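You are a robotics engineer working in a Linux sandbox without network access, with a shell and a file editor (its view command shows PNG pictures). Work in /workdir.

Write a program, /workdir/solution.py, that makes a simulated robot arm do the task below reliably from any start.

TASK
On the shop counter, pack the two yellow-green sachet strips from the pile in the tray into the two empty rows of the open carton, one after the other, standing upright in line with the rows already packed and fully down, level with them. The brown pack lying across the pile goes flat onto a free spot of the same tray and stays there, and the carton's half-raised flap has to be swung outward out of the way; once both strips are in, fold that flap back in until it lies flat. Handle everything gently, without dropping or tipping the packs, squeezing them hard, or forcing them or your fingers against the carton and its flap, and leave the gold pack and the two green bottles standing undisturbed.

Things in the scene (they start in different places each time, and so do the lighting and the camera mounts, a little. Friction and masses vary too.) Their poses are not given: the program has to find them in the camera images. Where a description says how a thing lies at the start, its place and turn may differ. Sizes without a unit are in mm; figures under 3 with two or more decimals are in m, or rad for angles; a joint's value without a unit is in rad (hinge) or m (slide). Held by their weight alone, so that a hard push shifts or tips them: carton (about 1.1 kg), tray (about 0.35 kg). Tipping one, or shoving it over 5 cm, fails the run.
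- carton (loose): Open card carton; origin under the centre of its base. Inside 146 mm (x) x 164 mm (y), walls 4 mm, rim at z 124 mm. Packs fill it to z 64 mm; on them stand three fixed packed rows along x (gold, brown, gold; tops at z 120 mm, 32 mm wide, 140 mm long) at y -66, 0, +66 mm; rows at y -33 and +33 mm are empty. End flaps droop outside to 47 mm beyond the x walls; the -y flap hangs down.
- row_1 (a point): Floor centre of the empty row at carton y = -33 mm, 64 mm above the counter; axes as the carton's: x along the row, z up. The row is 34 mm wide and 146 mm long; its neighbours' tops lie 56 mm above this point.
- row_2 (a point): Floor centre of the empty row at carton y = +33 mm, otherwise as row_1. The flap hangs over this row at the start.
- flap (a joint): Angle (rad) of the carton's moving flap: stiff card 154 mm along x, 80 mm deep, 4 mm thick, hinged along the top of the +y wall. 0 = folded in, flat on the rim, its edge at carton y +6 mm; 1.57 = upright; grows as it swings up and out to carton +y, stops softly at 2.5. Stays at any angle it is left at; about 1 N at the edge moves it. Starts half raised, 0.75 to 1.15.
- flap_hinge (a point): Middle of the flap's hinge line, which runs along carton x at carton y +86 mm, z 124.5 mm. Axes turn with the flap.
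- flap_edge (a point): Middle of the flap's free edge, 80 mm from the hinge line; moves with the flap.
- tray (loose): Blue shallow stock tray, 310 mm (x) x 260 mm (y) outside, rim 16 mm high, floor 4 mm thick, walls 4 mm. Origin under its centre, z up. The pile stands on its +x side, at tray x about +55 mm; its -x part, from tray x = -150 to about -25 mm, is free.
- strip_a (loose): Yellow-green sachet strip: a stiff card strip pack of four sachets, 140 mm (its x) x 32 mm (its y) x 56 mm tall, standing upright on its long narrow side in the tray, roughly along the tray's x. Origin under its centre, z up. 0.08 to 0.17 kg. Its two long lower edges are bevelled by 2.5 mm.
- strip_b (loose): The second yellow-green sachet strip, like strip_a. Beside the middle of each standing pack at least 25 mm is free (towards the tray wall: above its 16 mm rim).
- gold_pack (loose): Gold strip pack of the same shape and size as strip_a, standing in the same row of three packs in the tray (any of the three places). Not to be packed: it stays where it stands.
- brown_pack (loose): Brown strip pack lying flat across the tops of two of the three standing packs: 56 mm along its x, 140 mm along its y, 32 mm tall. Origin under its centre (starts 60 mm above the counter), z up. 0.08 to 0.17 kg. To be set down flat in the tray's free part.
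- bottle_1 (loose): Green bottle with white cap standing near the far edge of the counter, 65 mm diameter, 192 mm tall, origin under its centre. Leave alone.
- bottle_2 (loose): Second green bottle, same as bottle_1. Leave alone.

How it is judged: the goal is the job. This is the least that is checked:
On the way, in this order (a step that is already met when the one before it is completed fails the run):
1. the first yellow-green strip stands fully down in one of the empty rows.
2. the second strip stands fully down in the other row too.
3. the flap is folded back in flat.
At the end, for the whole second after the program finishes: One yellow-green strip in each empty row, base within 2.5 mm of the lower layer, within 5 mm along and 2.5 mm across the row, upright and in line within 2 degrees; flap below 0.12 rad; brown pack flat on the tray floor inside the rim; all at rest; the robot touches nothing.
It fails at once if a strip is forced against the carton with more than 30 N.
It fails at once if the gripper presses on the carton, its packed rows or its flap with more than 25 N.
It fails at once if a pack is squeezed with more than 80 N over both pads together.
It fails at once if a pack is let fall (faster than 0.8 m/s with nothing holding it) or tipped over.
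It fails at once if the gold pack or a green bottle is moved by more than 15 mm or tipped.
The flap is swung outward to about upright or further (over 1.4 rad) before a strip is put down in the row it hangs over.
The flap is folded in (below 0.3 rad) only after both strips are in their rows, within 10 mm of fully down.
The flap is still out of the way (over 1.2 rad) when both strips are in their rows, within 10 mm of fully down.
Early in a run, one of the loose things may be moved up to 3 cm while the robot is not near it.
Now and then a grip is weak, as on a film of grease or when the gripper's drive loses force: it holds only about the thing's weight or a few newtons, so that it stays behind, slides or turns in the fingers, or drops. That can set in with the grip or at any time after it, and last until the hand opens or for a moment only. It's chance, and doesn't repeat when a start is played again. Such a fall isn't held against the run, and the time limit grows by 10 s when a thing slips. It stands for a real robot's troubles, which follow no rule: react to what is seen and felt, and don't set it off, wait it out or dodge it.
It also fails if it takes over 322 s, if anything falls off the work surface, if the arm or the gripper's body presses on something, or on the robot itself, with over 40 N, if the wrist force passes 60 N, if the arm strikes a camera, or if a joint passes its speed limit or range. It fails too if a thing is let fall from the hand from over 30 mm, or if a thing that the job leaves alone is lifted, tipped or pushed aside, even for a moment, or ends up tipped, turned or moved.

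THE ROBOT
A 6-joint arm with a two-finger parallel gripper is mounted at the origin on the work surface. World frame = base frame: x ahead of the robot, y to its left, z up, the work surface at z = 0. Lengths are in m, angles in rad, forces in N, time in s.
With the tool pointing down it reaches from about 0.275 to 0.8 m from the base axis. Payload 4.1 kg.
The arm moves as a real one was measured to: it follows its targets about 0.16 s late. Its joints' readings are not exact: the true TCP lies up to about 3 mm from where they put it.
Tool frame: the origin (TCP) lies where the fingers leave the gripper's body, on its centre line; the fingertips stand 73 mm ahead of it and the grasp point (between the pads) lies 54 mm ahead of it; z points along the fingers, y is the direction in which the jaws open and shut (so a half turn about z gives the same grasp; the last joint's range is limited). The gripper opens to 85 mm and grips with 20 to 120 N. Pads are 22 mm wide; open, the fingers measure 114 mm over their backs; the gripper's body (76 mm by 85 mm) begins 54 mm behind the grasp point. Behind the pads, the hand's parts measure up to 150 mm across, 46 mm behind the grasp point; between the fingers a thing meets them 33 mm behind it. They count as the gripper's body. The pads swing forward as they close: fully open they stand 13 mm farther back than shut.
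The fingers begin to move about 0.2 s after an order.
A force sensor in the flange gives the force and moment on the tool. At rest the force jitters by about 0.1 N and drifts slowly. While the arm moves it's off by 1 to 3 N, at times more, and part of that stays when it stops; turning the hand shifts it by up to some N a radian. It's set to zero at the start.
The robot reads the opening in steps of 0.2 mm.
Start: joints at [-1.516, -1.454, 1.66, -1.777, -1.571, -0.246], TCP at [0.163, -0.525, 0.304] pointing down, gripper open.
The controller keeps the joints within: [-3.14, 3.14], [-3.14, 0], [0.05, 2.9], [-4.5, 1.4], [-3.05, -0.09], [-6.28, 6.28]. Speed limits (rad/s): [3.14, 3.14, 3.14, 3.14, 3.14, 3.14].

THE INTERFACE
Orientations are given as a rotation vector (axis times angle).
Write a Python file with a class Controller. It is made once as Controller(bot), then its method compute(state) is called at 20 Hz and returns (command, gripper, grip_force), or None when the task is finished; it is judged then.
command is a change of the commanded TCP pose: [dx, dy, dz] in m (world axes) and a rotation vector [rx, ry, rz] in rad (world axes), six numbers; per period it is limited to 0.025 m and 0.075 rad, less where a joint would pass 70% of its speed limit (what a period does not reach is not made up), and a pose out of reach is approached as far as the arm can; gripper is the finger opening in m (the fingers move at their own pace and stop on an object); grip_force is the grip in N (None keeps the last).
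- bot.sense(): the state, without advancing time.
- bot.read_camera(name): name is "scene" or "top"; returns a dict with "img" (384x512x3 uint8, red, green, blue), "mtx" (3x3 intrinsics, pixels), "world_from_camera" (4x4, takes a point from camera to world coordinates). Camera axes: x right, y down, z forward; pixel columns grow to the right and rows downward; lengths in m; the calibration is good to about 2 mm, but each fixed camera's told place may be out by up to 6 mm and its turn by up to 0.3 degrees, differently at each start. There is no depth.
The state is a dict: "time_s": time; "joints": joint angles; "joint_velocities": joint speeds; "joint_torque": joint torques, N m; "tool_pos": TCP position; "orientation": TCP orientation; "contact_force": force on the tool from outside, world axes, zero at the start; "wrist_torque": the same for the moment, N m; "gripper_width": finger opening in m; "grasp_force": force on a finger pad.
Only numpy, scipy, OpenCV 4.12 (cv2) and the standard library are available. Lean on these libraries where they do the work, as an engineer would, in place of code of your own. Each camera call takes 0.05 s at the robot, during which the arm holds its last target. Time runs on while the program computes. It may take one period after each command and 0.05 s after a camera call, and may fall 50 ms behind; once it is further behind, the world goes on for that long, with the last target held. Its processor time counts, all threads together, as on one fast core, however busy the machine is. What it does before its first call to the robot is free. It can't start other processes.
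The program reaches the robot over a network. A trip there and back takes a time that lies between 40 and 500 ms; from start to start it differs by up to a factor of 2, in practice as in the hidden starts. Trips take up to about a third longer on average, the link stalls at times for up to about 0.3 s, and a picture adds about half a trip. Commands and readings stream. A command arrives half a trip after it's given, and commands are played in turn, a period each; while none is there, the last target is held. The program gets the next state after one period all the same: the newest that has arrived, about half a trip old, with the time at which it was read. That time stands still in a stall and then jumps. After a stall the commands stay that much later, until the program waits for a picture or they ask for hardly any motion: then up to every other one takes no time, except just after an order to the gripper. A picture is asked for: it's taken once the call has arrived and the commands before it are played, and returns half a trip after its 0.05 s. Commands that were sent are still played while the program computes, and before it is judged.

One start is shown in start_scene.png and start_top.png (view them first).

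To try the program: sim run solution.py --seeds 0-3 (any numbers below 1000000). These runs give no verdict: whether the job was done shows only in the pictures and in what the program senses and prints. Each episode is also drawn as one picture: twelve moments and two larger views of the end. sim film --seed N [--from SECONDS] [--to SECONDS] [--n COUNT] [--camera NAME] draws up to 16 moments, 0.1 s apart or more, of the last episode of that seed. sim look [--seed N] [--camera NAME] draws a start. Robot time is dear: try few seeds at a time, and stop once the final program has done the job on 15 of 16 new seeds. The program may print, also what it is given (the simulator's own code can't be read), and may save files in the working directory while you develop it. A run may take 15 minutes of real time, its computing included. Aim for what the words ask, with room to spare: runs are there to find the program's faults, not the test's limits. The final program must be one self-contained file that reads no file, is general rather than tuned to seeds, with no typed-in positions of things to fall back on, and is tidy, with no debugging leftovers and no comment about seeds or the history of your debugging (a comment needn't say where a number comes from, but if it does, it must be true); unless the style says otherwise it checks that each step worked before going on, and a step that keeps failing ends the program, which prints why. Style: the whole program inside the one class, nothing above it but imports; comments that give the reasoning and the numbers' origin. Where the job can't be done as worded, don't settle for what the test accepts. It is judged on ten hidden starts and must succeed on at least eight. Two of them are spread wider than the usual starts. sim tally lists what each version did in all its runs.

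```bash
cd /workdir; ls -la; sim --help; nproc; python3 -V
```

View /workdir/start_scene.png

View /workdir/start_top.png

```text
total 540
drwxr-xr-x  3 agent agent   4096 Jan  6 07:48 .
drwxr-xr-x 23 root  root    4096 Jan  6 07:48 ..
drwxr-xr-x  2 agent agent   4096 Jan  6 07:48 pics
-rw-r--r--  1 agent agent 272958 Jan  1  1970 start_scene.png
-rw-r--r--  1 agent agent 262485 Jan  1  1970 start_top.png
usage: sim [-h] {run,look,film,tally} ...

positional arguments:
  {run,look,film,tally}

options:
  -h, --help            show this help message and exit
4
Python 3.13.15
```

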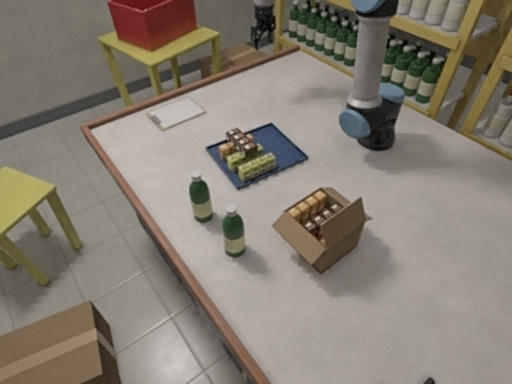

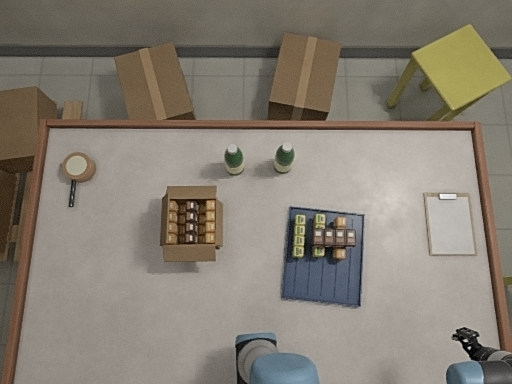

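```bash
cd /workdir; sim run --help; sim look --help; sim film --help; sim tally; ls pics; python3 -c "import scipy,numpy,cv2;print(scipy.__version__,numpy.__version__)"; pip list 2>/dev/null
```

```bash
cd /workdir; python3 -c "
import cv2
a=cv2.imread('start_top.png');b=cv2.imread('start_scene.png')
cv2.imwrite('/tmp/a.png',cv2.resize(a[165:320,150:380],None,fx=6,fy=6,interpolation=cv2.INTER_CUBIC))
cv2.imwrite('/tmp/b.png',cv2.resize(b[110:280,180:390],None,fx=6,fy=6,interpolation=cv2.INTER_CUBIC))"
```

View /tmp/a.png

View /tmp/b.png

```text
usage: sim run [-h] [--seeds SEEDS] [--film] program

positional arguments:
  program

options:
  -h, --help     show this help message and exit
  --seeds SEEDS
  --film
usage: sim look [-h] [--seed SEED] [--camera CAMERA]

options:
  -h, --help       show this help message and exit
  --seed SEED
  --camera CAMERA
usage: sim film [-h] [--seed SEED] [--from START] [--to STOP] [--n N]
                [--camera CAMERA]

options:
  -h, --help       show this help message and exit
  --seed SEED
  --from START
  --to STOP
  --n N
  --camera CAMERA
no runs yet
1.16.1 2.3.5
```

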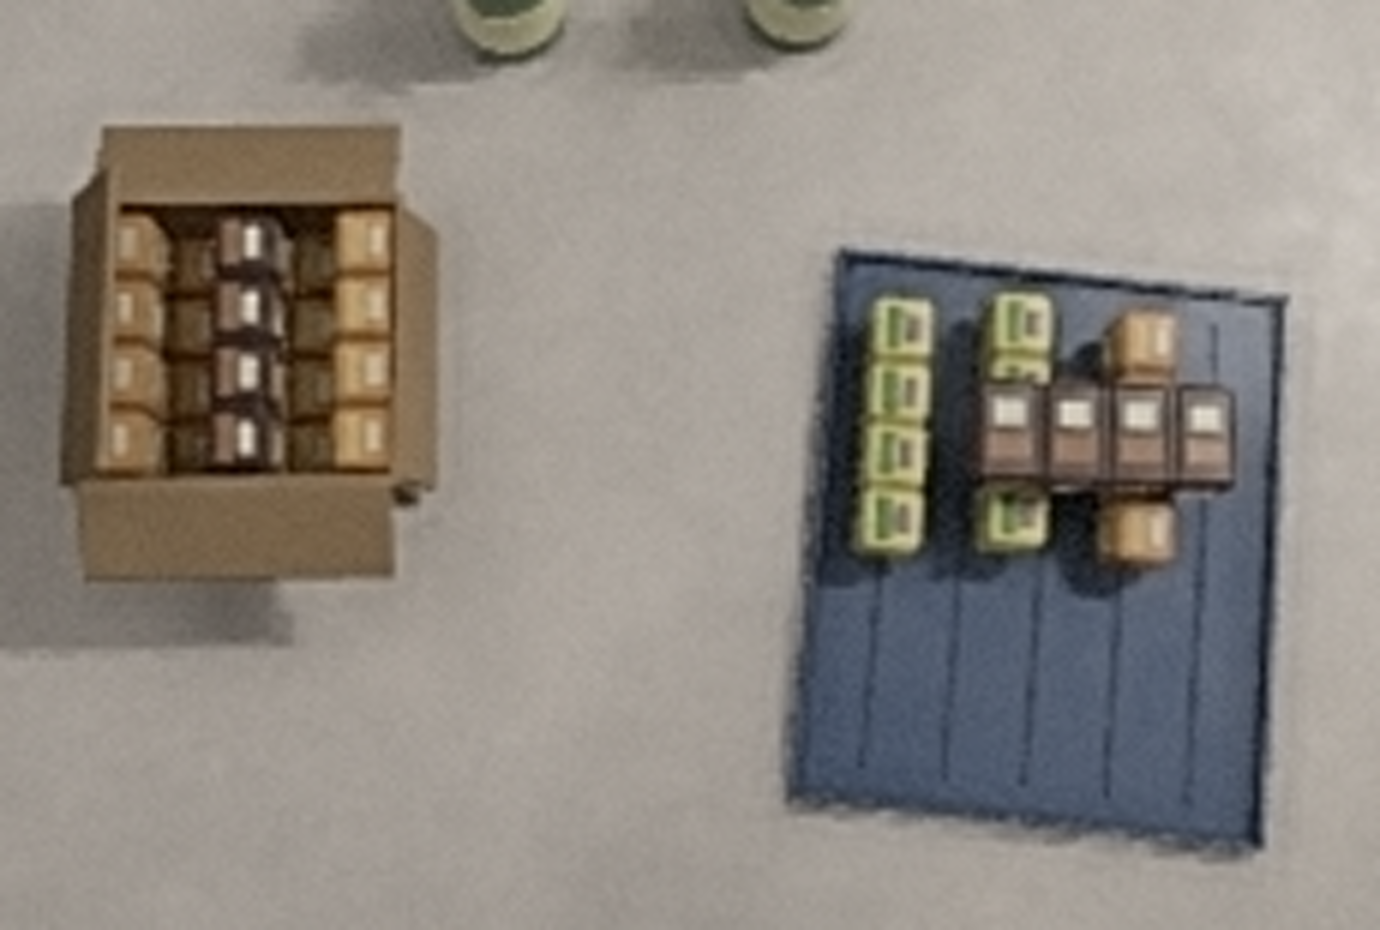

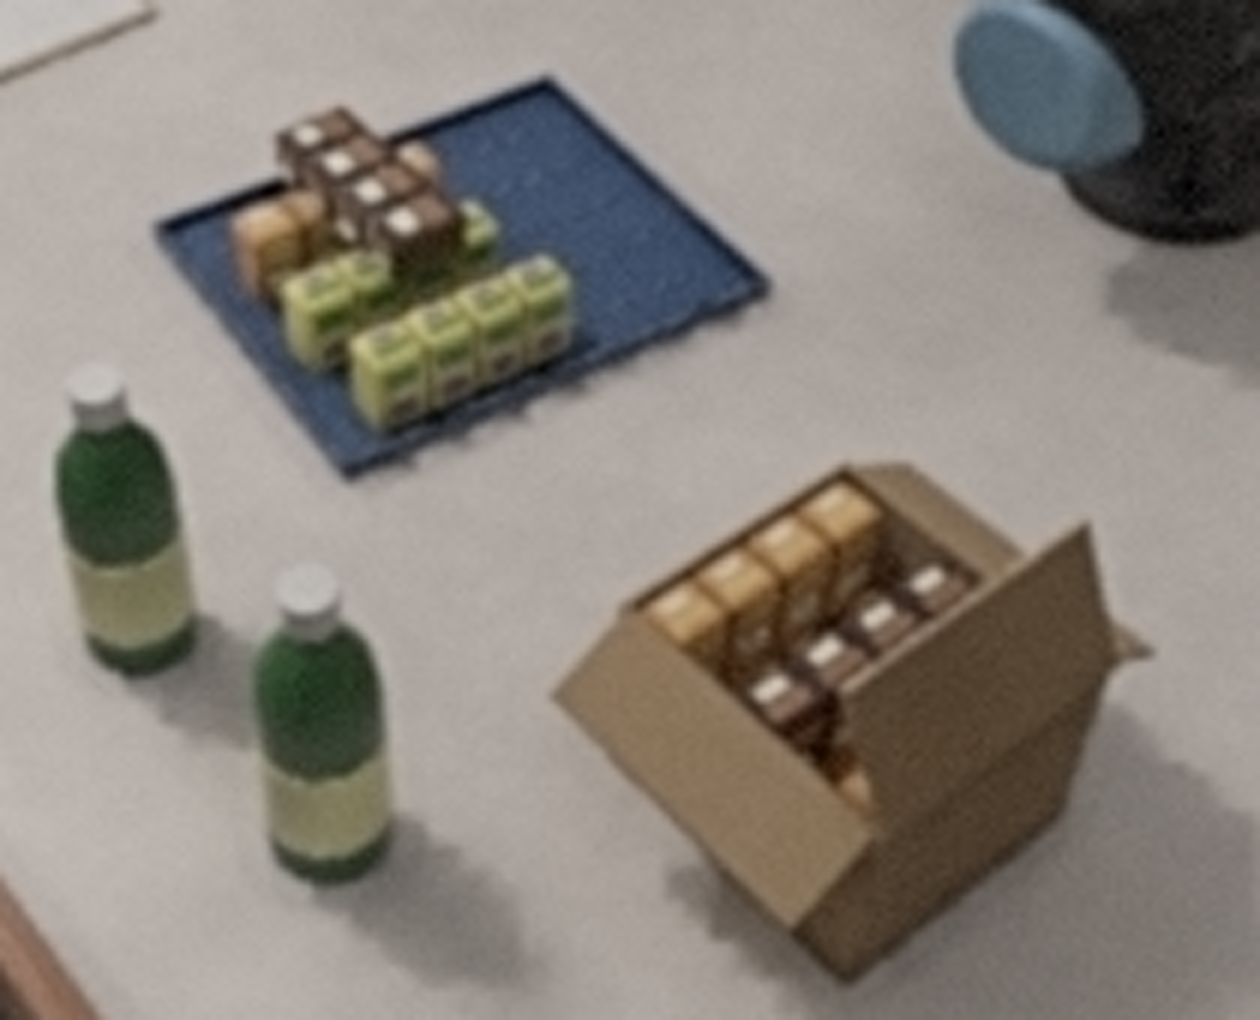

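```bash
cd /workdir; mkdir -p data; cat > cap.py <<'E'
import numpy as np, pickle, time, os
class Controller:
    def __init__(s,bot):
        s.bot=bot
    def compute(s,st):
        out={'st':st}
        for k in range(2):
            for n in('top','scene'):
                out[n+str(k)]=s.bot.read_camera(n)
        print(st, s.bot.sense()['time_s'])
        print(out['top0']['mtx'],out['top0']['world_from_camera'],out['scene0']['mtx'],out['scene0']['world_from_camera'])
        pickle.dump(out,open('data/cap_%d.pkl'%time.time_ns(),'wb'))
        return None
E
time sim run cap.py --seeds 0-1; ls data pics
```

```text
seed 0: ran (2.86 s)
  peaks (forces smoothed over 0.04 s; joint_speed as a share of its limit): {'wrist_N': 0.03, 'joint_speed': 0.0}
  printed:
    {'time_s': 0.0, 'joints': array([-1.516104, -1.4535  ,  1.660008, -1.777296, -1.5708  , -0.24612 ]), 'joint_velocities': array([ 5.64155821e-04, -2.72109211e-04, -3.17010563e-04, -5.38708685e-04,
            8.85885337e-05,  6.86778799e-05]), 'joint_torque': array([ 1.26639014e-02, -2.76934659e+01, -2.26920129e+01, -2.53607698e+00,
            2.74627411e-03,  5.49455918e-03]), 'tool_pos': array([ 0.16295758, -0.52528351,  0.30390186]), 'orientation': array([-2.52921895e+00,  1.86349946e+00,  1.27736516e-05]), 'contact_force': array([0., 0., 0.]), 'wrist_torque': array([-5.00106040e-05, -7.03665176e-04,  4.25654383e-04]), 'grasp_force': 0.0, 'gripper_width': 0.085405} 1.4417
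    [[371.6920748    0.         253.34802917]
     [  0.         371.6920748  199.45892861]
     [  0.           0.           1.        ]] [[-0.0238142  -0.97300836  0.22953782  0.34181348]
     [-0.99971367  0.02371427 -0.00319423  0.01449376]
     [-0.00233531 -0.22954816 -0.9732945   1.24694081]
     [ 0.          0.          0.          1.        ]] [[351.2718198    0.         255.3479954 ]
     [  0.         351.2718198  187.37886811]
     [  0.           0.           1.        ]] [[-0.79264251  0.43682739 -0.42532303  1.05144367]
     [ 0.60963396  0.57703637 -0.54348455  0.61871241]
     [ 0.00801792 -0.69008033 -0.72368837  0.91370495]
     [ 0.          0.          0.          1.        ]]
seed 1: ran (2.81 s)
  peaks (forces smoothed over 0.04 s; joint_speed as a share of its limit): {'wrist_N': 0.03, 'joint_speed': 0.0}
  printed:
    {'time_s': 0.0, 'joints': array([-1.516104, -1.4535  ,  1.659996, -1.777308, -1.5708  , -0.246096]), 'joint_velocities': array([-1.82849315e-06,  1.26870257e-04, -1.96295866e-04, -2.32136575e-04,
            1.66354621e-03,  7.82820108e-04]), 'joint_torque': array([ 1.56316048e-02, -2.77114116e+01, -2.26852396e+01, -2.53404461e+00,
            1.78690300e-02,  1.27646208e-02]), 'tool_pos': array([ 0.1629579 , -0.52528929,  0.30390886]), 'orientation': array([ 2.52918826e+00, -1.86352368e+00,  1.12142591e-05]), 'contact_force': array([0., 0., 0.]), 'wrist_torque': array([0.00815588, 0.00543694, 0.00307323]), 'grasp_force': 0.0, 'gripper_width': 0.085405} 1.3917
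    [[371.6920748    0.         253.34802917]
     [  0.         371.6920748  199.45892861]
     [  0.           0.           1.        ]] [[-3.85085235e-02 -9.70986340e-01  2.36014029e-01  3.23418584e-01]
     [-9.99218855e-01  3.95153563e-02 -4.64259206e-04  2.47476274e-02]
     [-8.87538907e-03 -2.35847545e-01 -9.71749537e-01  1.26865255e+00]
     [ 0.00000000e+00  0.00000000e+00  0.00000000e+00  1.00000000e+00]] [[351.2718198    0.         255.3479954 ]
     [  0.         351.2718198  187.37886811]
     [  0.           0.           1.        ]] [[-0.77541678  0.45141454 -0.44153566  1.05464556]
     [ 0.63142882  0.56001228 -0.53636172  0.59504217]
     [ 0.00514391 -0.69470221 -0.71927906  0.87688894]
     [ 0.          0.          0.          1.        ]]
2 run
data:
cap_1799221926577931792.pkl
cap_1799221927341193914.pkl

pics:

real	0m7.111s
user	0m0.022s
sys	0m0.012s
```

```bash
cd /workdir; sed -i '/print(/d; s/range(2)/range(1)/' cap.py; sim run cap.py --seeds 2-23 | grep -c ran; python3 -c "
import cv2,pickle,glob,numpy as np
fs=sorted(glob.glob('data/cap*'))
D=[pickle.load(open(f,'rb')) for f in fs]
for n,sl in(('top',np.s_[120:360,110:430]),('scene',np.s_[70:310,130:450])):
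  I=[d[n+'0']['img'][sl][...,::-1] for d in D]
  cv2.imwrite('/tmp/%s.png'%n,np.vstack([np.hstack(I[i*6:i*6+6]) for i in range(4)]))
"
```

View /tmp/top.png

View /tmp/scene.png

```text
22
```

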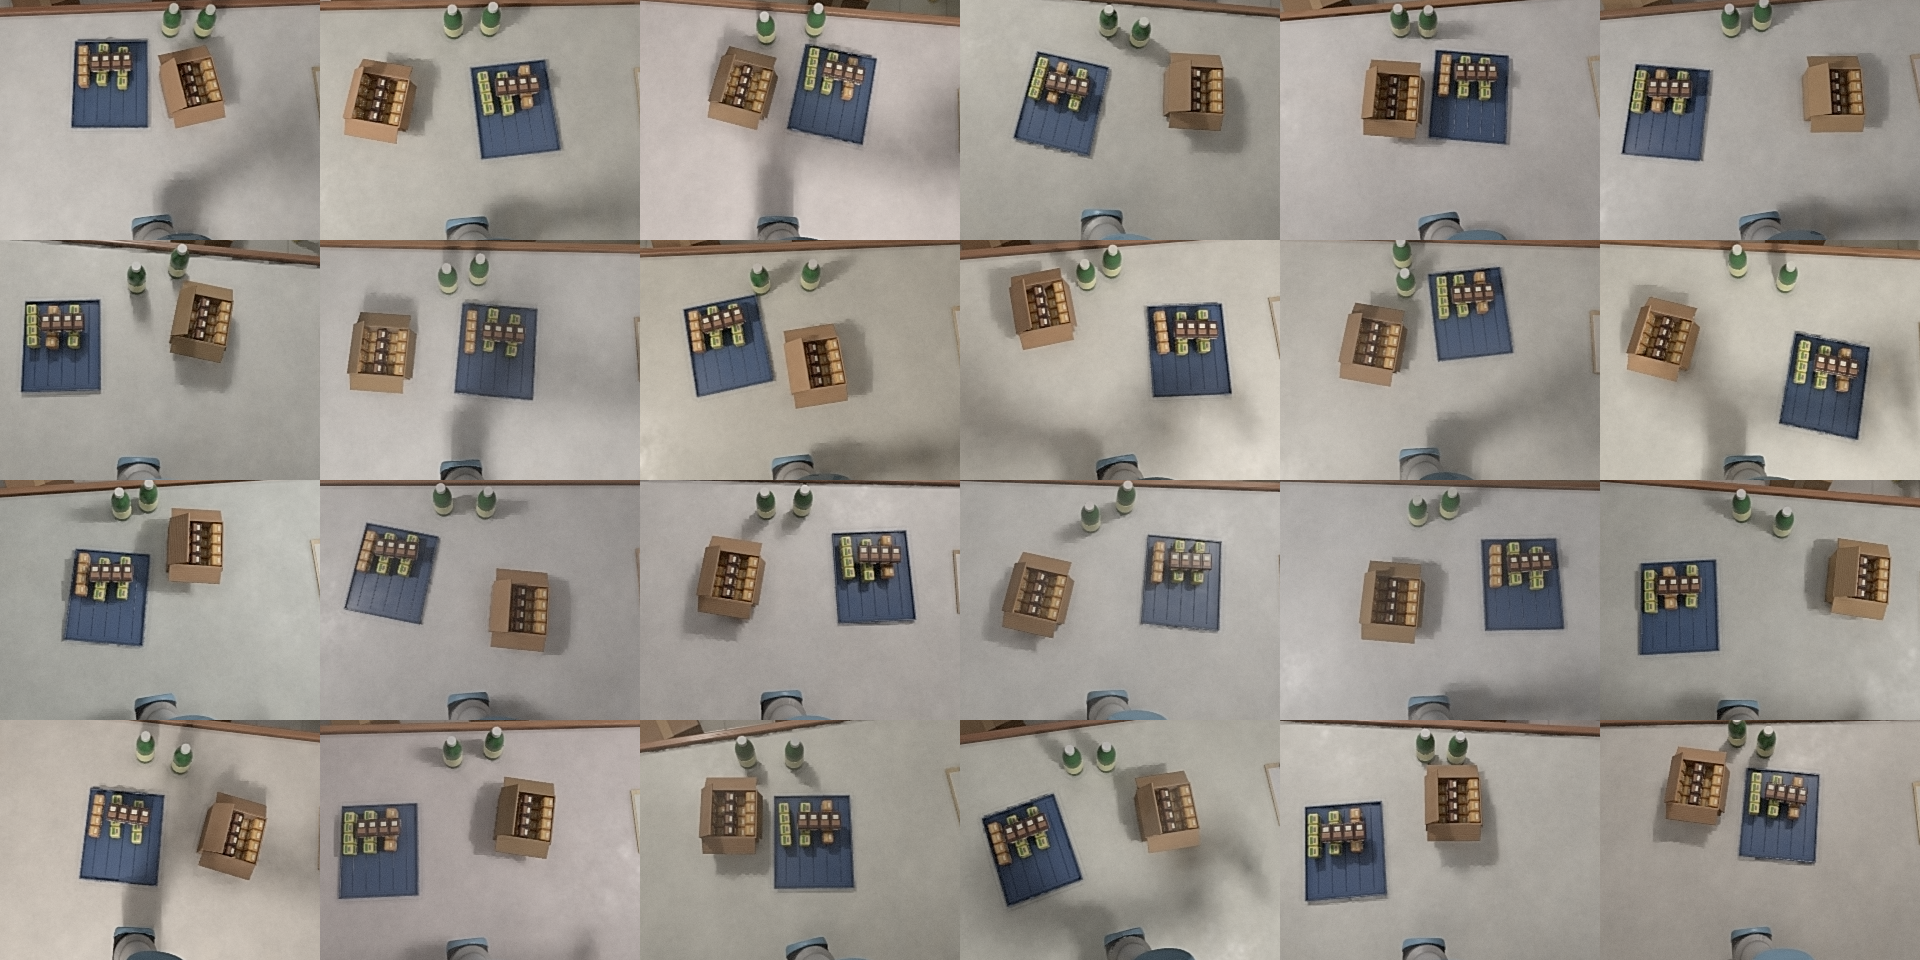

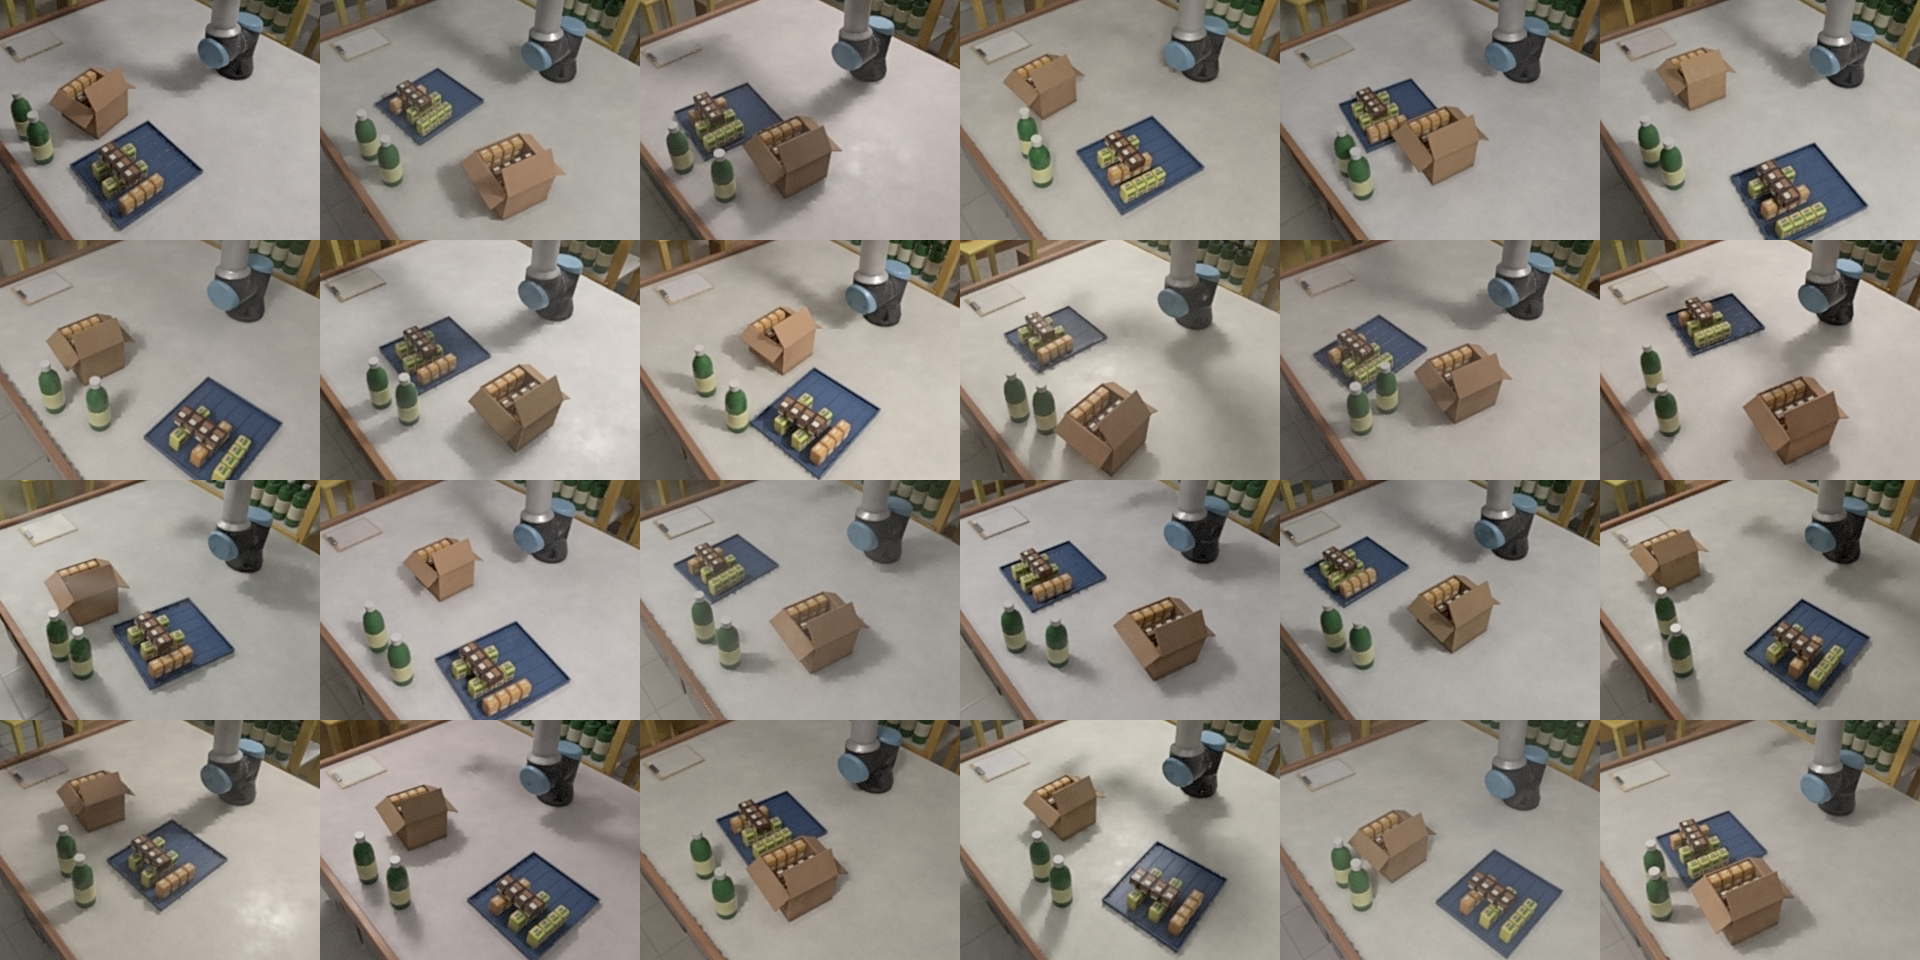

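```bash
cd /workdir; cat > common.py <<'E'
import cv2,pickle,glob,numpy as np
fs=sorted(glob.glob('data/cap*'))
D=[pickle.load(open(f,'rb')) for f in fs]
E
python3 -c "
from common import *
rows=[]
for i,n,sl in((2,'top',np.s_[120:270,170:360]),(15,'top',np.s_[140:290,140:330+0]),(9,'scene',np.s_[120:270+0,150:340])):
  im=D[i][n+'0']['img'][sl]
  lab=cv2.cvtColor(im,cv2.COLOR_RGB2LAB).astype(float)
  ch=[im[...,::-1]]+[cv2.cvtColor(np.clip((lab[...,k]-128)*4+128,0,255).astype('uint8'),cv2.COLOR_GRAY2BGR) for k in(1,2)]
  rows.append(np.hstack([cv2.resize(c,None,fx=3.4,fy=3.4,interpolation=cv2.INTER_NEAREST) for c in ch]))
cv2.imwrite('/tmp/a.png',np.vstack(rows))
"
```

View /tmp/a.png

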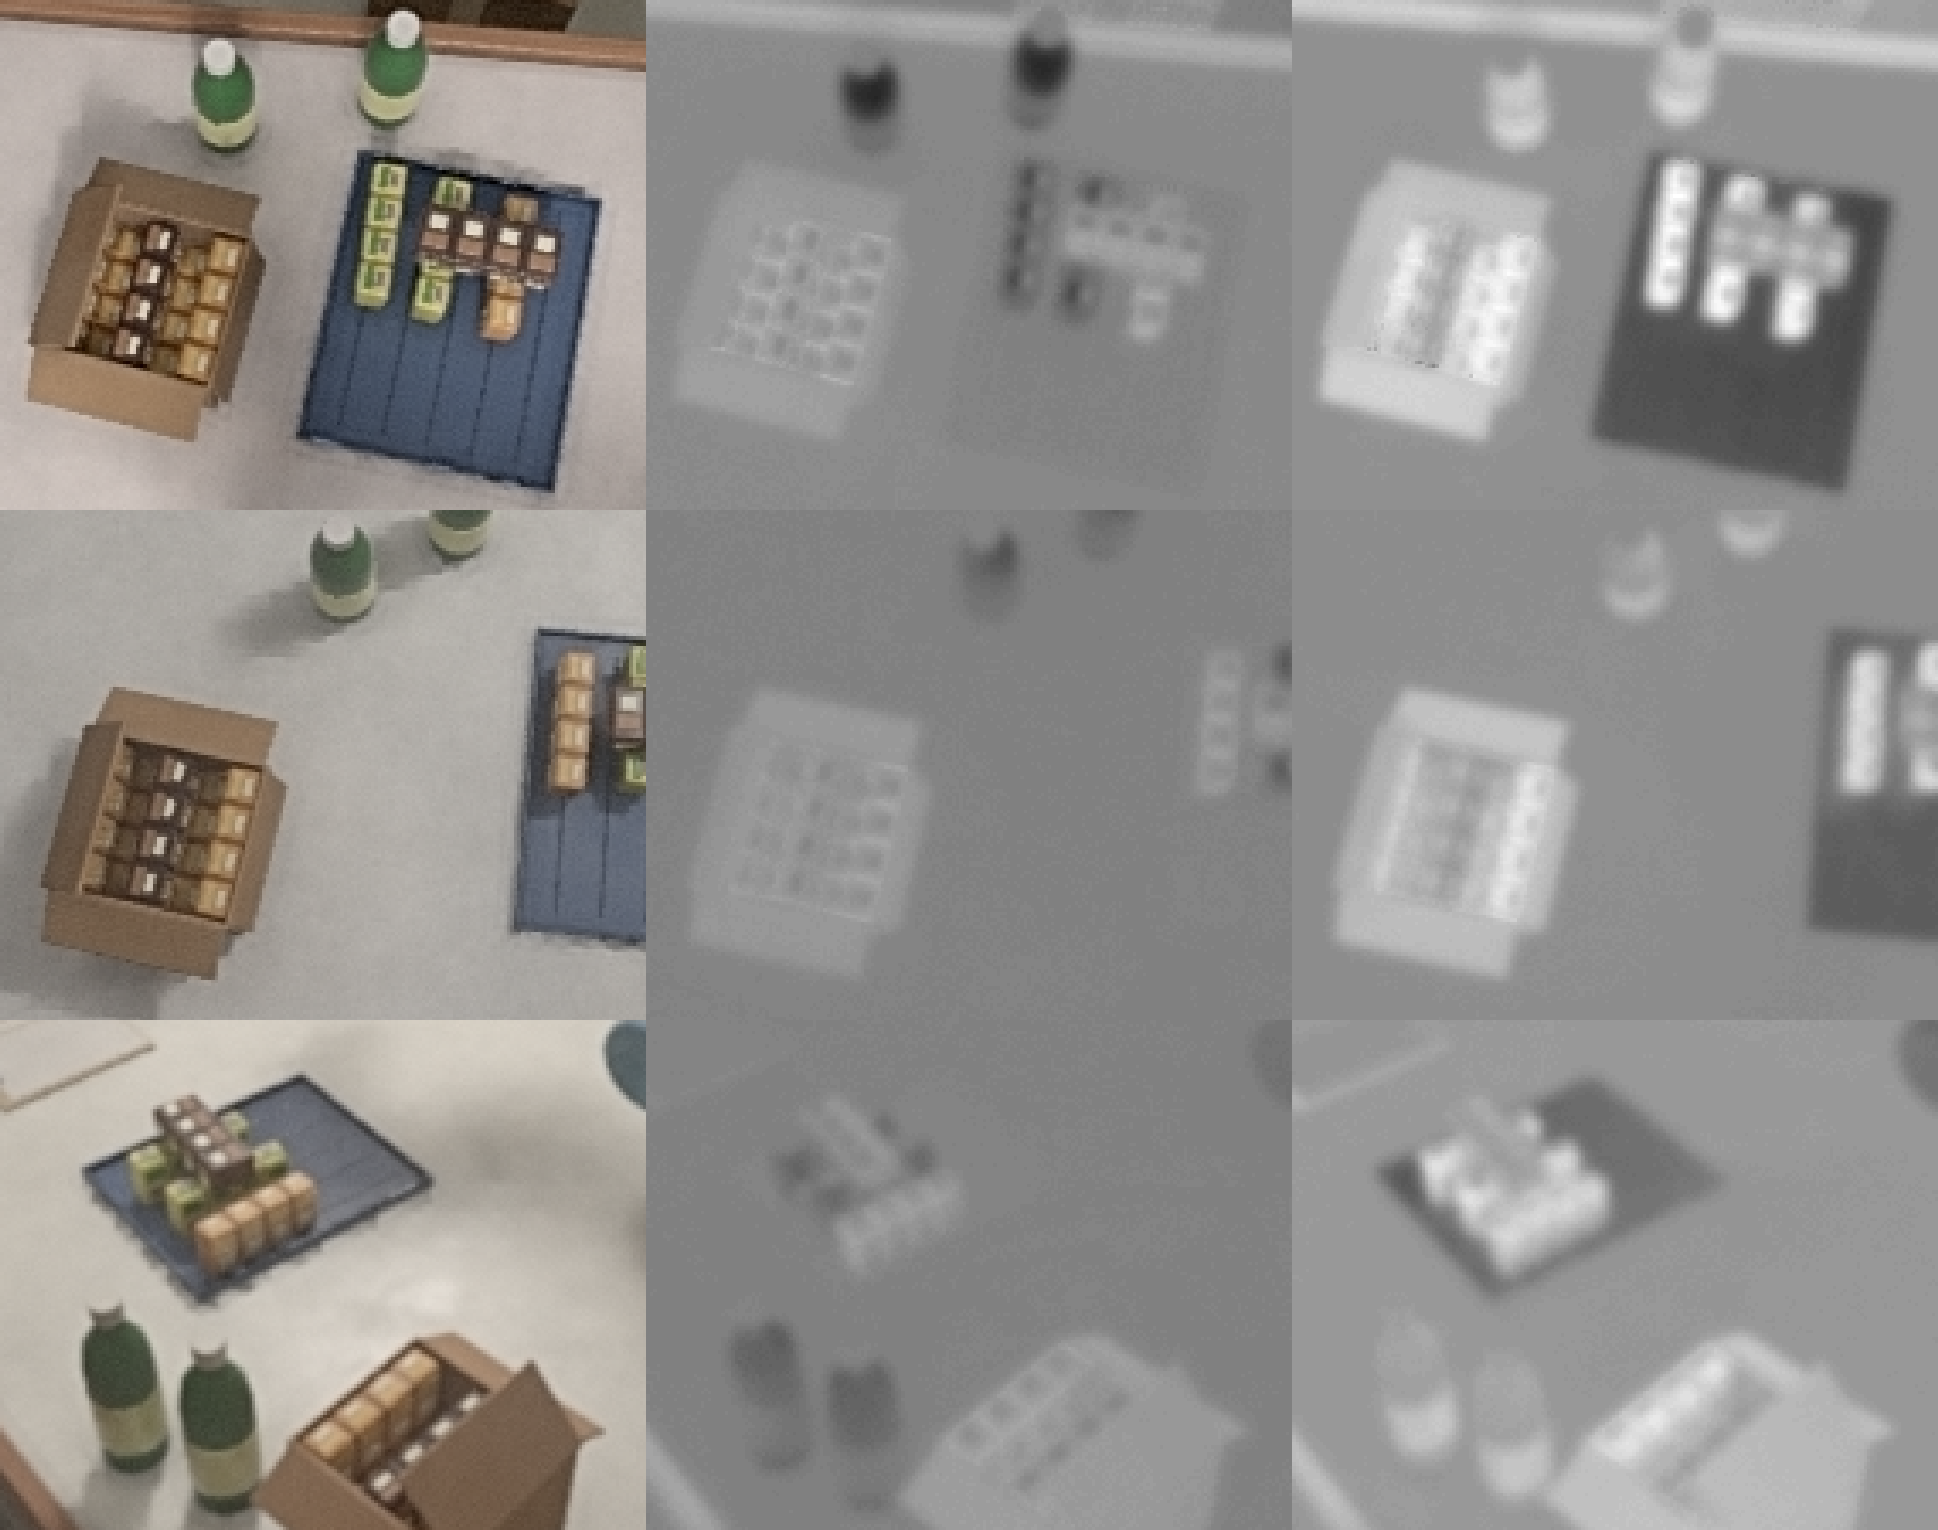

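```bash
cd /workdir; cat > t1.py <<'E'
from common import *
def feat(img):
    f=img.astype(np.float32)
    white=np.median(f[150:330,120:400].reshape(-1,3),0)
    f=cv2.GaussianBlur(f/white,(0,0),1.0)
    y=f@np.float32([.299,.587,.114])
    return y,(f[...,0]-f[...,1])/(y+.1),(.5*(f[...,0]+f[...,1])-f[...,2])/(y+.1)
rows=[]
for i in(2,7,15,16,21,11):
    y,rg,yb=feat(D[i]['top0']['img'])
    sl=np.s_[120:290,120:420]
    ch=[D[i]['top0']['img'][sl][...,::-1]]+[cv2.applyColorMap(np.clip(c[sl]*k+128,0,255).astype('uint8'),cv2.COLORMAP_TURBO) for c,k in((rg,400),(yb,200))]
    rows.append(cv2.resize(np.hstack(ch),None,fx=2,fy=2,interpolation=0))
cv2.imwrite('/tmp/a.png',np.vstack(rows))
E
python3 t1.py
```

View /tmp/a.png

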